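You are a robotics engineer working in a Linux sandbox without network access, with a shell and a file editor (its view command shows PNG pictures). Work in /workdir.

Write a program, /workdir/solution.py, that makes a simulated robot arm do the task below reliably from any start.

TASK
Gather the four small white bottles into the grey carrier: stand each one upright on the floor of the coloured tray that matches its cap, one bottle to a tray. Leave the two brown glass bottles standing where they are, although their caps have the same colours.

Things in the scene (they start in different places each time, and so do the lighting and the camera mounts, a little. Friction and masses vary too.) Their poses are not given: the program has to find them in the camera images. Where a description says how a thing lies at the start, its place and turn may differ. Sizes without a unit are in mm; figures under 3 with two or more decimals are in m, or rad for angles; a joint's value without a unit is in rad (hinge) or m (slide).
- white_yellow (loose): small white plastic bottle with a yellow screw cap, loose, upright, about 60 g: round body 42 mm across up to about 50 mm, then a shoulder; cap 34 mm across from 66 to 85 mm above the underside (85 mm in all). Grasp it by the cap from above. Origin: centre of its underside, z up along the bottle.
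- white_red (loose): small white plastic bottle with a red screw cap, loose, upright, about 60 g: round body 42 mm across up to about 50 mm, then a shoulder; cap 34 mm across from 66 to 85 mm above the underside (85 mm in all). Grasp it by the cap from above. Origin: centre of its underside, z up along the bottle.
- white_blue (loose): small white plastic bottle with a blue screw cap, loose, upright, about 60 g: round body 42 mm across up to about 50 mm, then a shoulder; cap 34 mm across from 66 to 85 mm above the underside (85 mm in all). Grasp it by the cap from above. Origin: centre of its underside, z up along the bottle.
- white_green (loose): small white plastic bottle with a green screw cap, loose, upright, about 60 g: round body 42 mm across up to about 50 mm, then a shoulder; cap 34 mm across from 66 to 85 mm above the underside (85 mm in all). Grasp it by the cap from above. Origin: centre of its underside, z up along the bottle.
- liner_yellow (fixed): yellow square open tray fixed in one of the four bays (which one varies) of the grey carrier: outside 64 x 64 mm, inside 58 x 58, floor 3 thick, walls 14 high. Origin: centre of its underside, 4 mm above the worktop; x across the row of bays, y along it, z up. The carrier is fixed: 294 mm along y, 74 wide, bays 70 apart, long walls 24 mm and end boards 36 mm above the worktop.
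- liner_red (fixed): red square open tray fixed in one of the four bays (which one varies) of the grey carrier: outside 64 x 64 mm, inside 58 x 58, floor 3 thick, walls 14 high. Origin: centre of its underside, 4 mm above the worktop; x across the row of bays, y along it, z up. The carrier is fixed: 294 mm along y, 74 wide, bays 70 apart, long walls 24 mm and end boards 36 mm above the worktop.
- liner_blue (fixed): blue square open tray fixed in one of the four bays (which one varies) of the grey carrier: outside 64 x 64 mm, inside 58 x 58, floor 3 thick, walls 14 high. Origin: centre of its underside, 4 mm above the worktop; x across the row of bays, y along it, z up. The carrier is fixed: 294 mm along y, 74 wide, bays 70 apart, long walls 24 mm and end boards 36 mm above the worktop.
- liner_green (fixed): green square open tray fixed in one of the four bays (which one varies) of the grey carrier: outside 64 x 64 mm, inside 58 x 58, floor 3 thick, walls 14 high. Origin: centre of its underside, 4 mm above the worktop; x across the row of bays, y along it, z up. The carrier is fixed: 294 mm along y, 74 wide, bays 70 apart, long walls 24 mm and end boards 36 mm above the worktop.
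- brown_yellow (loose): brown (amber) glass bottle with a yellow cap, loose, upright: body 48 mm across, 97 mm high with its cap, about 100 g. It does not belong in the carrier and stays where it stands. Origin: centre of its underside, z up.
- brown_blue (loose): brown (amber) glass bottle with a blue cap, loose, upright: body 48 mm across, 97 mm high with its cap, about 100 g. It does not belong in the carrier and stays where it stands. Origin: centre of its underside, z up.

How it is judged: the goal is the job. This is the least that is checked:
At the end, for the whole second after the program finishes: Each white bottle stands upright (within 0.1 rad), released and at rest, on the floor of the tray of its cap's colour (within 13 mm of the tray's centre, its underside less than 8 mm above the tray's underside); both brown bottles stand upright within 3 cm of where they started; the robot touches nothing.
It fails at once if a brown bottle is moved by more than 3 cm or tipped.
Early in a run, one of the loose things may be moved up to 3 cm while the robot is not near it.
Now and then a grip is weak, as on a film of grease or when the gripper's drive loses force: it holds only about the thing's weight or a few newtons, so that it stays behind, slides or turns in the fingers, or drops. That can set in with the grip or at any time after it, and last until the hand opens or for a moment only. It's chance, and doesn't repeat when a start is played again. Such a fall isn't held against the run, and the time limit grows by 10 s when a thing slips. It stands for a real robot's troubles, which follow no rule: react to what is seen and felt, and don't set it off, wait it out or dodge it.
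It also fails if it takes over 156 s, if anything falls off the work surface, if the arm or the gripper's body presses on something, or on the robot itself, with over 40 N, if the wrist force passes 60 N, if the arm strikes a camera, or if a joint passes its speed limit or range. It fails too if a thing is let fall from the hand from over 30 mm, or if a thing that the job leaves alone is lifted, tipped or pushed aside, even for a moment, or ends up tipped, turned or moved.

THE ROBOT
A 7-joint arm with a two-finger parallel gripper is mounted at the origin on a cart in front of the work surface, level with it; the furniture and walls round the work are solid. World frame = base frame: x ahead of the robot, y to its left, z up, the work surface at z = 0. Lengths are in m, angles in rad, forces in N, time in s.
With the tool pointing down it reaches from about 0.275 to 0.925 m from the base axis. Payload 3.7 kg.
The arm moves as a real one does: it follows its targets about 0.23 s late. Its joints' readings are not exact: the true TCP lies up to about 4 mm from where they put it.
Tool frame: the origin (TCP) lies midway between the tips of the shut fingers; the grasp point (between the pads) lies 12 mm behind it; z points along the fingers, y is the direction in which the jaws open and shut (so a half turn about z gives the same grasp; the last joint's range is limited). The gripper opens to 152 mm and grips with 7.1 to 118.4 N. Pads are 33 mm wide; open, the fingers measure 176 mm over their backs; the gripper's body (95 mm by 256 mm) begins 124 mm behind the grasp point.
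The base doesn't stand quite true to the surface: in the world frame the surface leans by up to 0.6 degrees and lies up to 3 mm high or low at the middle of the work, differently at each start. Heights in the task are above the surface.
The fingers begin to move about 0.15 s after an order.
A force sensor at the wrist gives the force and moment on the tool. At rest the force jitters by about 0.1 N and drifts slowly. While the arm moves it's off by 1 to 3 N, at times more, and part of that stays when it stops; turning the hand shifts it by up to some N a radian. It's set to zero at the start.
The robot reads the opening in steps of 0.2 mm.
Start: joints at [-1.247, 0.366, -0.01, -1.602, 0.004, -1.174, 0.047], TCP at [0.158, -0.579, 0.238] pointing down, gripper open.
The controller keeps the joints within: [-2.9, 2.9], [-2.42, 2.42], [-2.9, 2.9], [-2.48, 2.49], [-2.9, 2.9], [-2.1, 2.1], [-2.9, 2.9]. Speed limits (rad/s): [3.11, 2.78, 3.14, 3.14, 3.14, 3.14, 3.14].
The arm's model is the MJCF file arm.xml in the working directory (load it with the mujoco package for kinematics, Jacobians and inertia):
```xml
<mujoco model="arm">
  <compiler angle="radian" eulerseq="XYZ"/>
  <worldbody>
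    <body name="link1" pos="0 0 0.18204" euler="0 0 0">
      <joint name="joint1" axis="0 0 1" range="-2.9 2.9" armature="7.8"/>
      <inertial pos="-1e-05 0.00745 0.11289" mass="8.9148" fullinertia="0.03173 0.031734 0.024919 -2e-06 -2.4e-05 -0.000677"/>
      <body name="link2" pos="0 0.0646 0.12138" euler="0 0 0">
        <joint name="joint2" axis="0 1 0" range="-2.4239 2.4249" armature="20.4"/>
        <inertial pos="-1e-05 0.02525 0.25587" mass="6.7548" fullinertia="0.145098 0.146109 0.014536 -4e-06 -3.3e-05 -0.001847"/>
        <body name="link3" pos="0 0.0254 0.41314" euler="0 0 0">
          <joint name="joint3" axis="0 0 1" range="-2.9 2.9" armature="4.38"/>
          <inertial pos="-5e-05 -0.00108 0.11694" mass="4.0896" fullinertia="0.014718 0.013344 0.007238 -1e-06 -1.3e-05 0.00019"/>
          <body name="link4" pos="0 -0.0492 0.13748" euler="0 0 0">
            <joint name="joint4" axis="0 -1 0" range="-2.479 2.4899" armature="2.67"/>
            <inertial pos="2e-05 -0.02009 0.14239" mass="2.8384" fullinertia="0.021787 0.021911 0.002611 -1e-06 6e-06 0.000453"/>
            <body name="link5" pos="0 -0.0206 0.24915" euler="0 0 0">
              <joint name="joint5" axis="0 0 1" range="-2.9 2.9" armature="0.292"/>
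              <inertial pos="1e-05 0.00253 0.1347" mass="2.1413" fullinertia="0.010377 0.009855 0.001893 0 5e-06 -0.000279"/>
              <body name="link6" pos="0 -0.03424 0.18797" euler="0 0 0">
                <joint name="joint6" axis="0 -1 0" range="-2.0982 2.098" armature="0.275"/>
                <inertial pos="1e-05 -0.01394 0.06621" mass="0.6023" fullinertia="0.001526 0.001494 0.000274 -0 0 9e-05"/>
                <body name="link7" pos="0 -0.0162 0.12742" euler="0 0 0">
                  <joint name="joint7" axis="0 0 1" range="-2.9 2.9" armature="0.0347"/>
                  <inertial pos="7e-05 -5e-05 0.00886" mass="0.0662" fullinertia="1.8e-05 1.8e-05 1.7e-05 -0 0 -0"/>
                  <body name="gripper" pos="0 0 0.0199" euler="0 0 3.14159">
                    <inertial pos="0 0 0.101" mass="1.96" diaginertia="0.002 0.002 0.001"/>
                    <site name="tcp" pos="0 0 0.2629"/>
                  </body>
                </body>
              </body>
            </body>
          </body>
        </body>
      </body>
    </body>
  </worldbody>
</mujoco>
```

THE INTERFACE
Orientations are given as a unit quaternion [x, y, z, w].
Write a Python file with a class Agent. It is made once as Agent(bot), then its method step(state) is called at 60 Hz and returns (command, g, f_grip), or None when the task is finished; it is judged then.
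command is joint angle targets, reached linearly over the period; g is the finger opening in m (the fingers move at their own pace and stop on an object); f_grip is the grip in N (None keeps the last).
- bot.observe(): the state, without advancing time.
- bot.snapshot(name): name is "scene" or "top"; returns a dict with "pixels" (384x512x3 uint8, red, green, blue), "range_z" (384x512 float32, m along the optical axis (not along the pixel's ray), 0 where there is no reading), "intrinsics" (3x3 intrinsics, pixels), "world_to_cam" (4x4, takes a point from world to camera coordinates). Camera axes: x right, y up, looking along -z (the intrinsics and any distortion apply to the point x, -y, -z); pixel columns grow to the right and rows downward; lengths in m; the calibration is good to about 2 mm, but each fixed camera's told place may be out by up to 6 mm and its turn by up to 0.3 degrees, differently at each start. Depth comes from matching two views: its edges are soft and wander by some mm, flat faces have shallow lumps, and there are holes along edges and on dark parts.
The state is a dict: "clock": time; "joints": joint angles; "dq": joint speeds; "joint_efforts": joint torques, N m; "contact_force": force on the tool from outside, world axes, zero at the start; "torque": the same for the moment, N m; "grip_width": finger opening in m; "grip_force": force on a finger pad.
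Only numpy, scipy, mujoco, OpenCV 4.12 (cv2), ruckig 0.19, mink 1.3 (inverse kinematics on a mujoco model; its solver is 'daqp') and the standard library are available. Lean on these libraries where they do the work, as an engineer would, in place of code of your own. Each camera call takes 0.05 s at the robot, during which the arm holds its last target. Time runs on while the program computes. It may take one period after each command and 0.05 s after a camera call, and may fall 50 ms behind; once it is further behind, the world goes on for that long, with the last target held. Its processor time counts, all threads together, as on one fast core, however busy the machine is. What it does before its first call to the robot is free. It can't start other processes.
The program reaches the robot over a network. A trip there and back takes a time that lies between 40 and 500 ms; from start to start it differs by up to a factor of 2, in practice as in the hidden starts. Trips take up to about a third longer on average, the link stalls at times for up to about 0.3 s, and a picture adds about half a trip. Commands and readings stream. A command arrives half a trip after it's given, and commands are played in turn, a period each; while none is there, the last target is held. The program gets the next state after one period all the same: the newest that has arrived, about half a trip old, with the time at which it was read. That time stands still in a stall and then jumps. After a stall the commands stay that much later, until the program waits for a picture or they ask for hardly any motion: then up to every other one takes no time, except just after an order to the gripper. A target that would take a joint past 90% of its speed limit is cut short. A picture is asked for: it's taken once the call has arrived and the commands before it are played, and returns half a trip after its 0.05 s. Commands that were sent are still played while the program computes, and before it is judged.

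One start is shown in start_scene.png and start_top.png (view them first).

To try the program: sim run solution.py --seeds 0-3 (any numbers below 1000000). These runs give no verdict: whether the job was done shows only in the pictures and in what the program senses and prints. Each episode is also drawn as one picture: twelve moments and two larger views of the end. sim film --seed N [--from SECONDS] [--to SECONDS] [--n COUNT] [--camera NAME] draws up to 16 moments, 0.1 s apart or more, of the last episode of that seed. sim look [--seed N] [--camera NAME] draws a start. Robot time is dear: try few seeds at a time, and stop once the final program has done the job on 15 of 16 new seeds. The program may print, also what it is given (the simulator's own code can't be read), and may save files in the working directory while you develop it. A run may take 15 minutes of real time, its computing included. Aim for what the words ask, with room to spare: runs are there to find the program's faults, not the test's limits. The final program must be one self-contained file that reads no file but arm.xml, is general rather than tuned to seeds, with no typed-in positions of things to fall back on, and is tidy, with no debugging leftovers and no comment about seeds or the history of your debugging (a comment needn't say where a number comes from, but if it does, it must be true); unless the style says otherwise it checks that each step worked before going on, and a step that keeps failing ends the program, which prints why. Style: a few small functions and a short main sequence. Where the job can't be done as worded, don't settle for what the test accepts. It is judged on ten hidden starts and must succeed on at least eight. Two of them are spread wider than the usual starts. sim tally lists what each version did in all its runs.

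View /workdir/start_scene.png

View /workdir/start_top.png

```bash
cd /workdir; ls -la; sim --help; sim run --help; nproc; python -V
```

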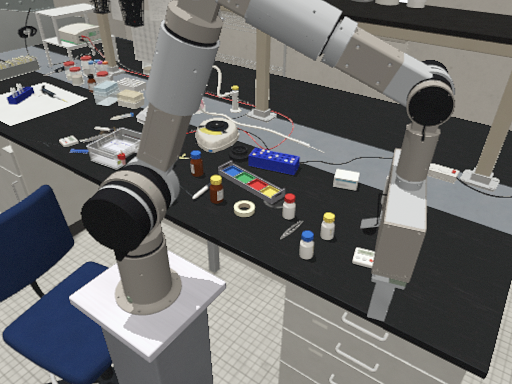

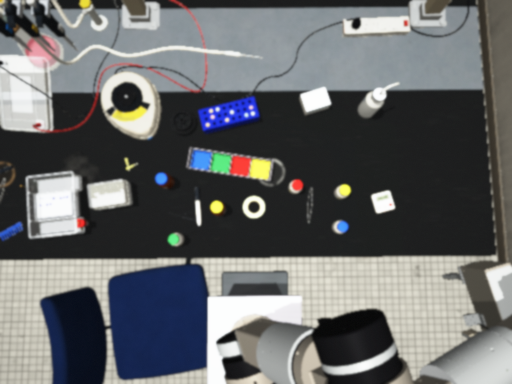

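```text
total 568
drwxr-xr-x  3 agent agent   4096 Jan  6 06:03 .
drwxr-xr-x 23 root  root    4096 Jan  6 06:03 ..
-rw-r--r--  1 agent agent   2421 Jan  1  1970 arm.xml
drwxr-xr-x  2 agent agent   4096 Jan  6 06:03 pics
-rw-r--r--  1 agent agent 326688 Jan  1  1970 start_scene.png
-rw-r--r--  1 agent agent 235548 Jan  1  1970 start_top.png
usage: sim [-h] {run,look,film,tally} ...

positional arguments:
  {run,look,film,tally}

options:
  -h, --help            show this help message and exit
usage: sim run [-h] [--seeds SEEDS] [--film] program

positional arguments:
  program

options:
  -h, --help     show this help message and exit
  --seeds SEEDS
  --film
4
Python 3.13.15
```

```bash
cd /workdir; ls pics; sim look --help; sim film --help; mkdir -p data; cat > grab.py <<'E'
import numpy as np, pickle, time, os
class Agent:
    def __init__(s,bot): s.bot=bot; s.n=0
    def step(s,st):
        s.n+=1
        if s.n==1:
            d={'st':st}
            for k in ['top','scene','top2','scene2']:
                d[k]=s.bot.snapshot(k.rstrip('2')); print(k,s.bot.observe()['clock'])
            i=len(os.listdir('data')); pickle.dump(d,open(f'data/g{i}.pkl','wb'))
            print(i,st, d['top']['intrinsics'],d['top']['world_to_cam'],d['scene']['intrinsics'],d['scene']['world_to_cam'],d['top'].keys())
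        if s.n>2: return None
        return st['joints'],0.15,None
E
sim run grab.py --seeds 0-7; ls data
```

```text
usage: sim look [-h] [--seed SEED] [--camera CAMERA]

options:
  -h, --help       show this help message and exit
  --seed SEED
  --camera CAMERA
usage: sim film [-h] [--seed SEED] [--from START] [--to STOP] [--n N]
                [--camera CAMERA]

options:
  -h, --help       show this help message and exit
  --seed SEED
  --from START
  --to STOP
  --n N
  --camera CAMERA
seed 0: ran (2.43 s)
  peaks (forces smoothed over 0.04 s; joint_speed as a share of its limit): {'wrist_N': 0.04, 'joint_speed': 0.0}
  printed:
    top 0.1833
    scene 0.4417
    top2 0.6833
    scene2 0.9667
    0 {'clock': 0.0, 'joints': array([-1.24720458,  0.3668484 , -0.00999066, -1.60257429,  0.00403047,
           -1.17372123,  0.0468158 ]), 'dq': array([-2.28792462e-03, -1.01317192e-03, -2.07622300e-03,  6.74753866e-05,
            1.38223805e-03,  3.85513831e-03,  2.53585010e-04]), 'joint_efforts': array([-1.50536814e-01, -4.92995551e+01, -2.37435247e+00,  2.87515677e+01,
           -1.14796858e+00, -7.28219404e-03,  1.97401469e-02]), 'contact_force': array([0., 0., 0.]), 'torque': array([-0.00447118, -0.00289213, -0.00672537]), 'grip_force': 0.0, 'grip_width': 0.15248099999999998} [[401.02716297   0.         255.91145493]
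     [  0.         401.02716297 190.87414623]
     [  0.           0.           1.        ]] [[ 0.00266211 -0.99998927 -0.00379123  0.02034543]
     [ 0.99443712  0.00224808  0.10530789 -0.52153549]
     [-0.10529824 -0.00405048  0.99443244 -1.36107797]
     [ 0.          0.          0.          1.        ]] [[411.75877483   0.         256.83443392]
     [  0.         411.75877483 195.29227031]
     [  0.           0.           1.        ]] [[ 0.57496936 -0.81752928 -0.03249795 -0.29039232]
     [ 0.47481375  0.30106307  0.82699028 -0.26408242]
     [-0.66630484 -0.49092455  0.56127618 -1.16161781]
     [ 0.          0.          0.          1.        ]] dict_keys(['pixels', 'range_z', 'intrinsics', 'world_to_cam'])
seed 1: ran (2.86 s)
  peaks (forces smoothed over 0.04 s; joint_speed as a share of its limit): {'wrist_N': 0.06, 'joint_speed': 0.0}
  printed:
    top 0.25
    scene 0.6333
    top2 0.975
    scene2 1.3083
    3 {'clock': 0.0, 'joints': array([-1.24720868,  0.36685974, -0.01001323, -1.60258292,  0.00402797,
           -1.17369157,  0.04679552]), 'dq': array([-0.00206923, -0.00015338,  0.0025841 ,  0.00186268,  0.00153653,
            0.00178787,  0.00087314]), 'joint_efforts': array([ 3.65012013e-01, -4.94658465e+01, -2.14263485e+00,  2.13032399e+01,
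           -1.08231570e+00, -8.82523714e-03,  1.94977861e-02]), 'contact_force': array([0., 0., 0.]), 'torque': array([ 0.00663666, -0.01518437,  0.00449245]), 'grip_force': 0.0, 'grip_width': 0.15248099999999998} [[401.02716297   0.         255.91145493]
     [  0.         401.02716297 190.87414623]
     [  0.           0.           1.        ]] [[-0.01921605 -0.99980136  0.00529059  0.01392509]
     [ 0.99709085 -0.01877304  0.07387422 -0.48859863]
     [-0.07376023  0.00669477  0.99725353 -1.36991455]
     [ 0.          0.          0.          1.        ]] [[411.75877483   0.         256.83443392]
     [  0.         411.75877483 195.29227031]
     [  0.           0.           1.        ]] [[ 0.58583049 -0.81039192 -0.00821958 -0.29519148]
     [ 0.46210186  0.32568609  0.82485783 -0.27893581]
     [-0.66578112 -0.48702515  0.56528046 -1.14188542]
     [ 0.          0.          0.          1.        ]] dict_keys(['pixels', 'range_z', 'intrinsics', 'world_to_cam'])
seed 2: ran (2.68 s)
  peaks (forces smoothed over 0.04 s; joint_speed as a share of its limit): {'wrist_N': 0.06, 'joint_speed': 0.0}
  printed:
    top 0.2667
    scene 0.575
    top2 0.9
    scene2 1.1833
    1 {'clock': 0.0, 'joints': array([-1.24717771,  0.36685749, -0.00999617, -1.60257551,  0.0040236 ,
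           -1.17368695,  0.04680222]), 'dq': array([ 0.00144664,  0.00090483,  0.00135518, -0.00158275,  0.00145968,
            0.0005022 ,  0.00023407]), 'joint_efforts': array([-2.65845991e-01, -4.92568404e+01, -2.44871800e+00,  2.87639279e+01,
           -1.15307096e+00, -2.16651147e-03, -3.45286381e-03]), 'contact_force': array([0., 0., 0.]), 'torque': array([ 0.00167142,  0.0087199 , -0.00474919]), 'grip_force': 0.0, 'grip_width': 0.15248099999999998} [[401.02716297   0.         255.91145493]
     [  0.         401.02716297 190.87414623]
     [  0.           0.           1.        ]] [[-0.0293052  -0.99948865 -0.01279211  0.02450172]
     [ 0.99412105 -0.03047756  0.10389633 -0.50506248]
     [-0.10423308 -0.0096722   0.99450586 -1.38402903]
     [ 0.          0.          0.          1.        ]] [[411.75877483   0.         256.83443392]
     [  0.         411.75877483 195.29227031]
     [  0.           0.           1.        ]] [[ 0.58849261 -0.80849847 -0.00258132 -0.3005443 ]
     [ 0.45457571  0.32823446  0.82802359 -0.25352496]
     [-0.66860853 -0.48845917  0.56068732 -1.16673759]
     [ 0.          0.          0.          1.        ]] dict_keys(['pixels', 'range_z', 'intrinsics', 'world_to_cam'])
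seed 3: ran (2.68 s)
  peaks (forces smoothed over 0.04 s; joint_speed as a share of its limit): {'wrist_N': 0.04, 'joint_speed': 0.0}
  printed:
    top 0.2167
    scene 0.5167
    top2 0.85
    scene2 1.15
    2 {'clock': 0.0, 'joints': array([-1.24717975,  0.36686011, -0.00999818, -1.60257397,  0.00405157,
           -1.17369498,  0.04680555]), 'dq': array([ 2.32725364e-04,  1.42267443e-03, -6.10466799e-04, -9.00612670e-04,
            4.59165265e-05, -1.59526110e-03,  3.80612307e-05]), 'joint_efforts': array([-5.05002439e-01, -6.64310098e+01, -2.63959256e+00,  2.86273109e+01,
           -1.18117121e+00, -1.54194149e-02,  2.38411262e-02]), 'contact_force': array([0., 0., 0.]), 'torque': array([-0.00441698, -0.00614041, -0.00938975]), 'grip_force': 0.0, 'grip_width': 0.15248099999999998} [[401.02716297   0.         255.91145493]
     [  0.         401.02716297 190.87414623]
     [  0.           0.           1.        ]] [[-0.01242755 -0.99990217 -0.00641846  0.01472874]
     [ 0.99499582 -0.01300249  0.09906688 -0.50116074]
     [-0.09914065 -0.00515518  0.99506008 -1.37832793]
     [ 0.          0.          0.          1.        ]] [[411.75877483   0.         256.83443392]
     [  0.         411.75877483 195.29227031]
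     [  0.           0.           1.        ]] [[ 0.60986191 -0.79206374  0.02652324 -0.2926544 ]
     [ 0.42521921  0.35527967  0.83244518 -0.25623547]
     [-0.66877281 -0.49639842  0.55347226 -1.15576226]
     [ 0.          0.          0.          1.        ]] dict_keys(['pixels', 'range_z', 'intrinsics', 'world_to_cam'])
seed 4: ran (2.78 s)
  peaks (forces smoothed over 0.04 s; joint_speed as a share of its limit): {'wrist_N': 0.03, 'joint_speed': 0.0}
  printed:
    top 0.2583
    scene 0.5667
    top2 0.9
    scene2 1.2417
    5 {'clock': 0.0, 'joints': array([-1.24720472,  0.36686144, -0.01000729, -1.60256621,  0.0040314 ,
           -1.17369598,  0.0467839 ]), 'dq': array([-0.00067997, -0.00109171, -0.00121976,  0.00046777,  0.00108419,
           -0.00032233, -0.00012727]), 'joint_efforts': array([ 2.95477058e-01, -6.64062275e+01, -2.23080564e+00,  2.86632614e+01,
           -1.11394441e+00,  2.87330419e-03, -8.56984772e-03]), 'contact_force': array([0., 0., 0.]), 'torque': array([ 0.01744068, -0.01252662,  0.0187293 ]), 'grip_force': 0.0, 'grip_width': 0.15248099999999998} [[401.02716297   0.         255.91145493]
     [  0.         401.02716297 190.87414623]
     [  0.           0.           1.        ]] [[-0.03279083 -0.99943873  0.00685401  0.01684596]
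     [ 0.99430135 -0.03192474  0.1017135  -0.52512475]
     [-0.1014376   0.01015022  0.99479012 -1.35532995]
     [ 0.          0.          0.          1.        ]] [[411.75877483   0.         256.83443392]
     [  0.         411.75877483 195.29227031]
     [  0.           0.           1.        ]] [[ 0.58426415 -0.81156176  0.00170858 -0.2975247 ]
     [ 0.47286901  0.34214003  0.81199452 -0.26859533]
     [-0.65956827 -0.47361135  0.58366255 -1.1613757 ]
     [ 0.          0.          0.          1.        ]] dict_keys(['pixels', 'range_z', 'intrinsics', 'world_to_cam'])
seed 5: ran (3.02 s)
  peaks (forces smoothed over 0.04 s; joint_speed as a share of its limit): {'wrist_N': 0.04, 'joint_speed': 0.0}
  printed:
    top 0.45
    scene 0.775
    top2 1.1167
    scene2 1.45
    6 {'clock': 0.0, 'joints': array([-1.24718794,  0.36684528, -0.01000361, -1.60259309,  0.00403815,
           -1.17371558,  0.04678072]), 'dq': array([-0.00127154, -0.00206606,  0.00062879,  0.00034285,  0.00116717,
           -0.0032755 , -0.00172264]), 'joint_efforts': array([-2.11311826e-01, -6.57967831e+01, -2.37897666e+00,  2.13330974e+01,
           -1.16201444e+00,  3.60221239e-03,  2.85263460e-02]), 'contact_force': array([0., 0., 0.]), 'torque': array([-0.00147394,  0.00394527,  0.0063243 ]), 'grip_force': 0.0, 'grip_width': 0.15248099999999998} [[401.02716297   0.         255.91145493]
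     [  0.         401.02716297 190.87414623]
     [  0.           0.           1.        ]] [[-0.01980811 -0.99977969 -0.00694366  0.01615367]
     [ 0.99342417 -0.02046455  0.1126482  -0.51012053]
     [-0.11276548 -0.00466665  0.99361067 -1.37823357]
     [ 0.          0.          0.          1.        ]] [[411.75877483   0.         256.83443392]
     [  0.         411.75877483 195.29227031]
     [  0.           0.           1.        ]] [[ 0.57422469 -0.81849117 -0.01839066 -0.28712122]
     [ 0.45472768  0.30018031  0.83851924 -0.29142033]
     [-0.68080008 -0.48986119  0.54456154 -1.13412602]
     [ 0.          0.          0.          1.        ]] dict_keys(['pixels', 'range_z', 'intrinsics', 'world_to_cam'])
seed 6: ran (2.78 s)
  peaks (forces smoothed over 0.04 s; joint_speed as a share of its limit): {'wrist_N': 0.04, 'joint_speed': 0.0}
  printed:
    top 0.2333
    scene 0.5333
    top2 0.85
    scene2 1.2333
    4 {'clock': 0.0, 'joints': array([-1.24721686,  0.36684655, -0.01001142, -1.60258011,  0.00401508,
           -1.17368688,  0.04679778]), 'dq': array([ 1.62700886e-04, -1.22801575e-03, -7.91777097e-04,  3.52912187e-04,
            4.06662671e-04, -1.90802662e-05,  4.04872751e-04]), 'joint_efforts': array([ 2.78722792e-01, -4.93613277e+01, -2.18682057e+00,  2.13068647e+01,
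           -1.12836159e+00,  4.64811182e-03,  4.51761582e-03]), 'contact_force': array([0., 0., 0.]), 'torque': array([0.00767292, 0.00279226, 0.00355875]), 'grip_force': 0.0, 'grip_width': 0.15248099999999998} [[401.02716297   0.         255.91145493]
     [  0.         401.02716297 190.87414623]
     [  0.           0.           1.        ]] [[ 0.02379502 -0.99970925 -0.00390147 -0.01286594]
     [ 0.99542463  0.02333143  0.09265772 -0.50016512]
     [-0.09253975 -0.00608842  0.99569038 -1.39187051]
     [ 0.          0.          0.          1.        ]] [[411.75877483   0.         256.83443392]
     [  0.         411.75877483 195.29227031]
     [  0.           0.           1.        ]] [[ 0.5760359  -0.81712154 -0.0222492  -0.28599097]
     [ 0.47645401  0.31351405  0.82140155 -0.29905408]
     [-0.66420947 -0.48375751  0.56991619 -1.15162991]
     [ 0.          0.          0.          1.        ]] dict_keys(['pixels', 'range_z', 'intrinsics', 'world_to_cam'])
seed 7: ran (2.53 s)
  peaks (forces smoothed over 0.04 s; joint_speed as a share of its limit): {'wrist_N': 0.04, 'joint_speed': 0.0}
  printed:
    top 0.1917
    scene 0.4917
    top2 0.7333
    scene2 1.0083
    7 {'clock': 0.0, 'joints': array([-1.24719368,  0.36685771, -0.01000107, -1.6025959 ,  0.00403877,
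           -1.17371075,  0.0467977 ]), 'dq': array([ 8.92186750e-05,  2.24962043e-04,  1.95081254e-03, -1.45355416e-03,
            1.05136600e-03,  1.26027433e-03, -1.03262671e-03]), 'joint_efforts': array([-3.85477921e-01, -6.59437277e+01, -2.53916931e+00,  2.13583099e+01,
           -1.18013392e+00, -1.86028705e-02,  2.13025228e-02]), 'contact_force': array([0., 0., 0.]), 'torque': array([-0.00936613,  0.00627236,  0.01699221]), 'grip_force': 0.0, 'grip_width': 0.15248099999999998} [[401.02716297   0.         255.91145493]
     [  0.         401.02716297 190.87414623]
     [  0.           0.           1.        ]] [[-0.01583744 -0.99973832  0.01650668 -0.0065163 ]
     [ 0.99549852 -0.01422313  0.09370377 -0.49881768]
     [-0.09344448  0.0179164   0.99546328 -1.35811953]
     [ 0.          0.          0.          1.        ]] [[411.75877483   0.         256.83443392]
     [  0.         411.75877483 195.29227031]
     [  0.           0.           1.        ]] [[ 0.56563975 -0.8244709  -0.01730356 -0.29924812]
     [ 0.45150782  0.29206846  0.84311132 -0.27959783]
     [-0.69006692 -0.48470997  0.53746059 -1.15239186]
     [ 0.          0.          0.          1.        ]] dict_keys(['pixels', 'range_z', 'intrinsics', 'world_to_cam'])
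seed 0 drawn, picture: /workdir/pics/film_8_0.png
seed 1 drawn, picture: /workdir/pics/film_8_1.png
seed 2 drawn, picture: /workdir/pics/film_8_2.png
seed 3 drawn, picture: /workdir/pics/film_8_3.png
seed 4 drawn, picture: /workdir/pics/film_8_4.png
seed 5 drawn, picture: /workdir/pics/film_8_5.png
seed 6 drawn, picture: /workdir/pics/film_8_6.png
seed 7 drawn, picture: /workdir/pics/film_8_7.png
8 run
g0.pkl
g1.pkl
g2.pkl
g3.pkl
g4.pkl
g5.pkl
g6.pkl
g7.pkl
```

```bash
cd /workdir; cat > v.py <<'E'
import pickle,numpy as np,cv2
D=[pickle.load(open(f'data/g{i}.pkl','rb')) for i in range(8)]
def cloud(s):
    K=s['intrinsics'];z=s['range_z'];v,u=np.mgrid[:384,:512]
    P=np.stack([(u-K[0,2])/K[0,0]*z,-(v-K[1,2])/K[1,1]*z,-z],-1)
    T=np.linalg.inv(s['world_to_cam']);return P@T[:3,:3].T+T[:3,3]
if __name__=='__main__':
  ims=[cv2.resize(d['top']['pixels'][70:280,70:440,::-1],None,fx=2.5,fy=2.5,interpolation=cv2.INTER_CUBIC) for d in D]
  cv2.imwrite('a.png',np.vstack([np.hstack(ims[i:i+2]) for i in range(0,8,2)]))
  ims=[cv2.resize(d['scene']['pixels'][100:310,70:440,::-1],None,fx=2.5,fy=2.5,interpolation=cv2.INTER_CUBIC) for d in D]
  cv2.imwrite('b.png',np.vstack([np.hstack(ims[i:i+2]) for i in range(0,8,2)]))
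  ims=[]
  for d in D:
    z=cloud(d['top'])[...,2]; c=cv2.applyColorMap(np.clip((z+.02)/.14*255,0,255).astype('u1'),cv2.COLORMAP_TURBO); c[d['top']['range_z']==0]=0
    ims.append(cv2.resize(c[70:280,70:440],None,fx=2.5,fy=2.5,interpolation=0))
  cv2.imwrite('c.png',np.vstack([np.hstack(ims[i:i+2]) for i in range(0,8,2)]))
E
python v.py
```

View /workdir/a.png

View /workdir/b.png

View /workdir/c.png

View /workdir/pics/film_8_0.png

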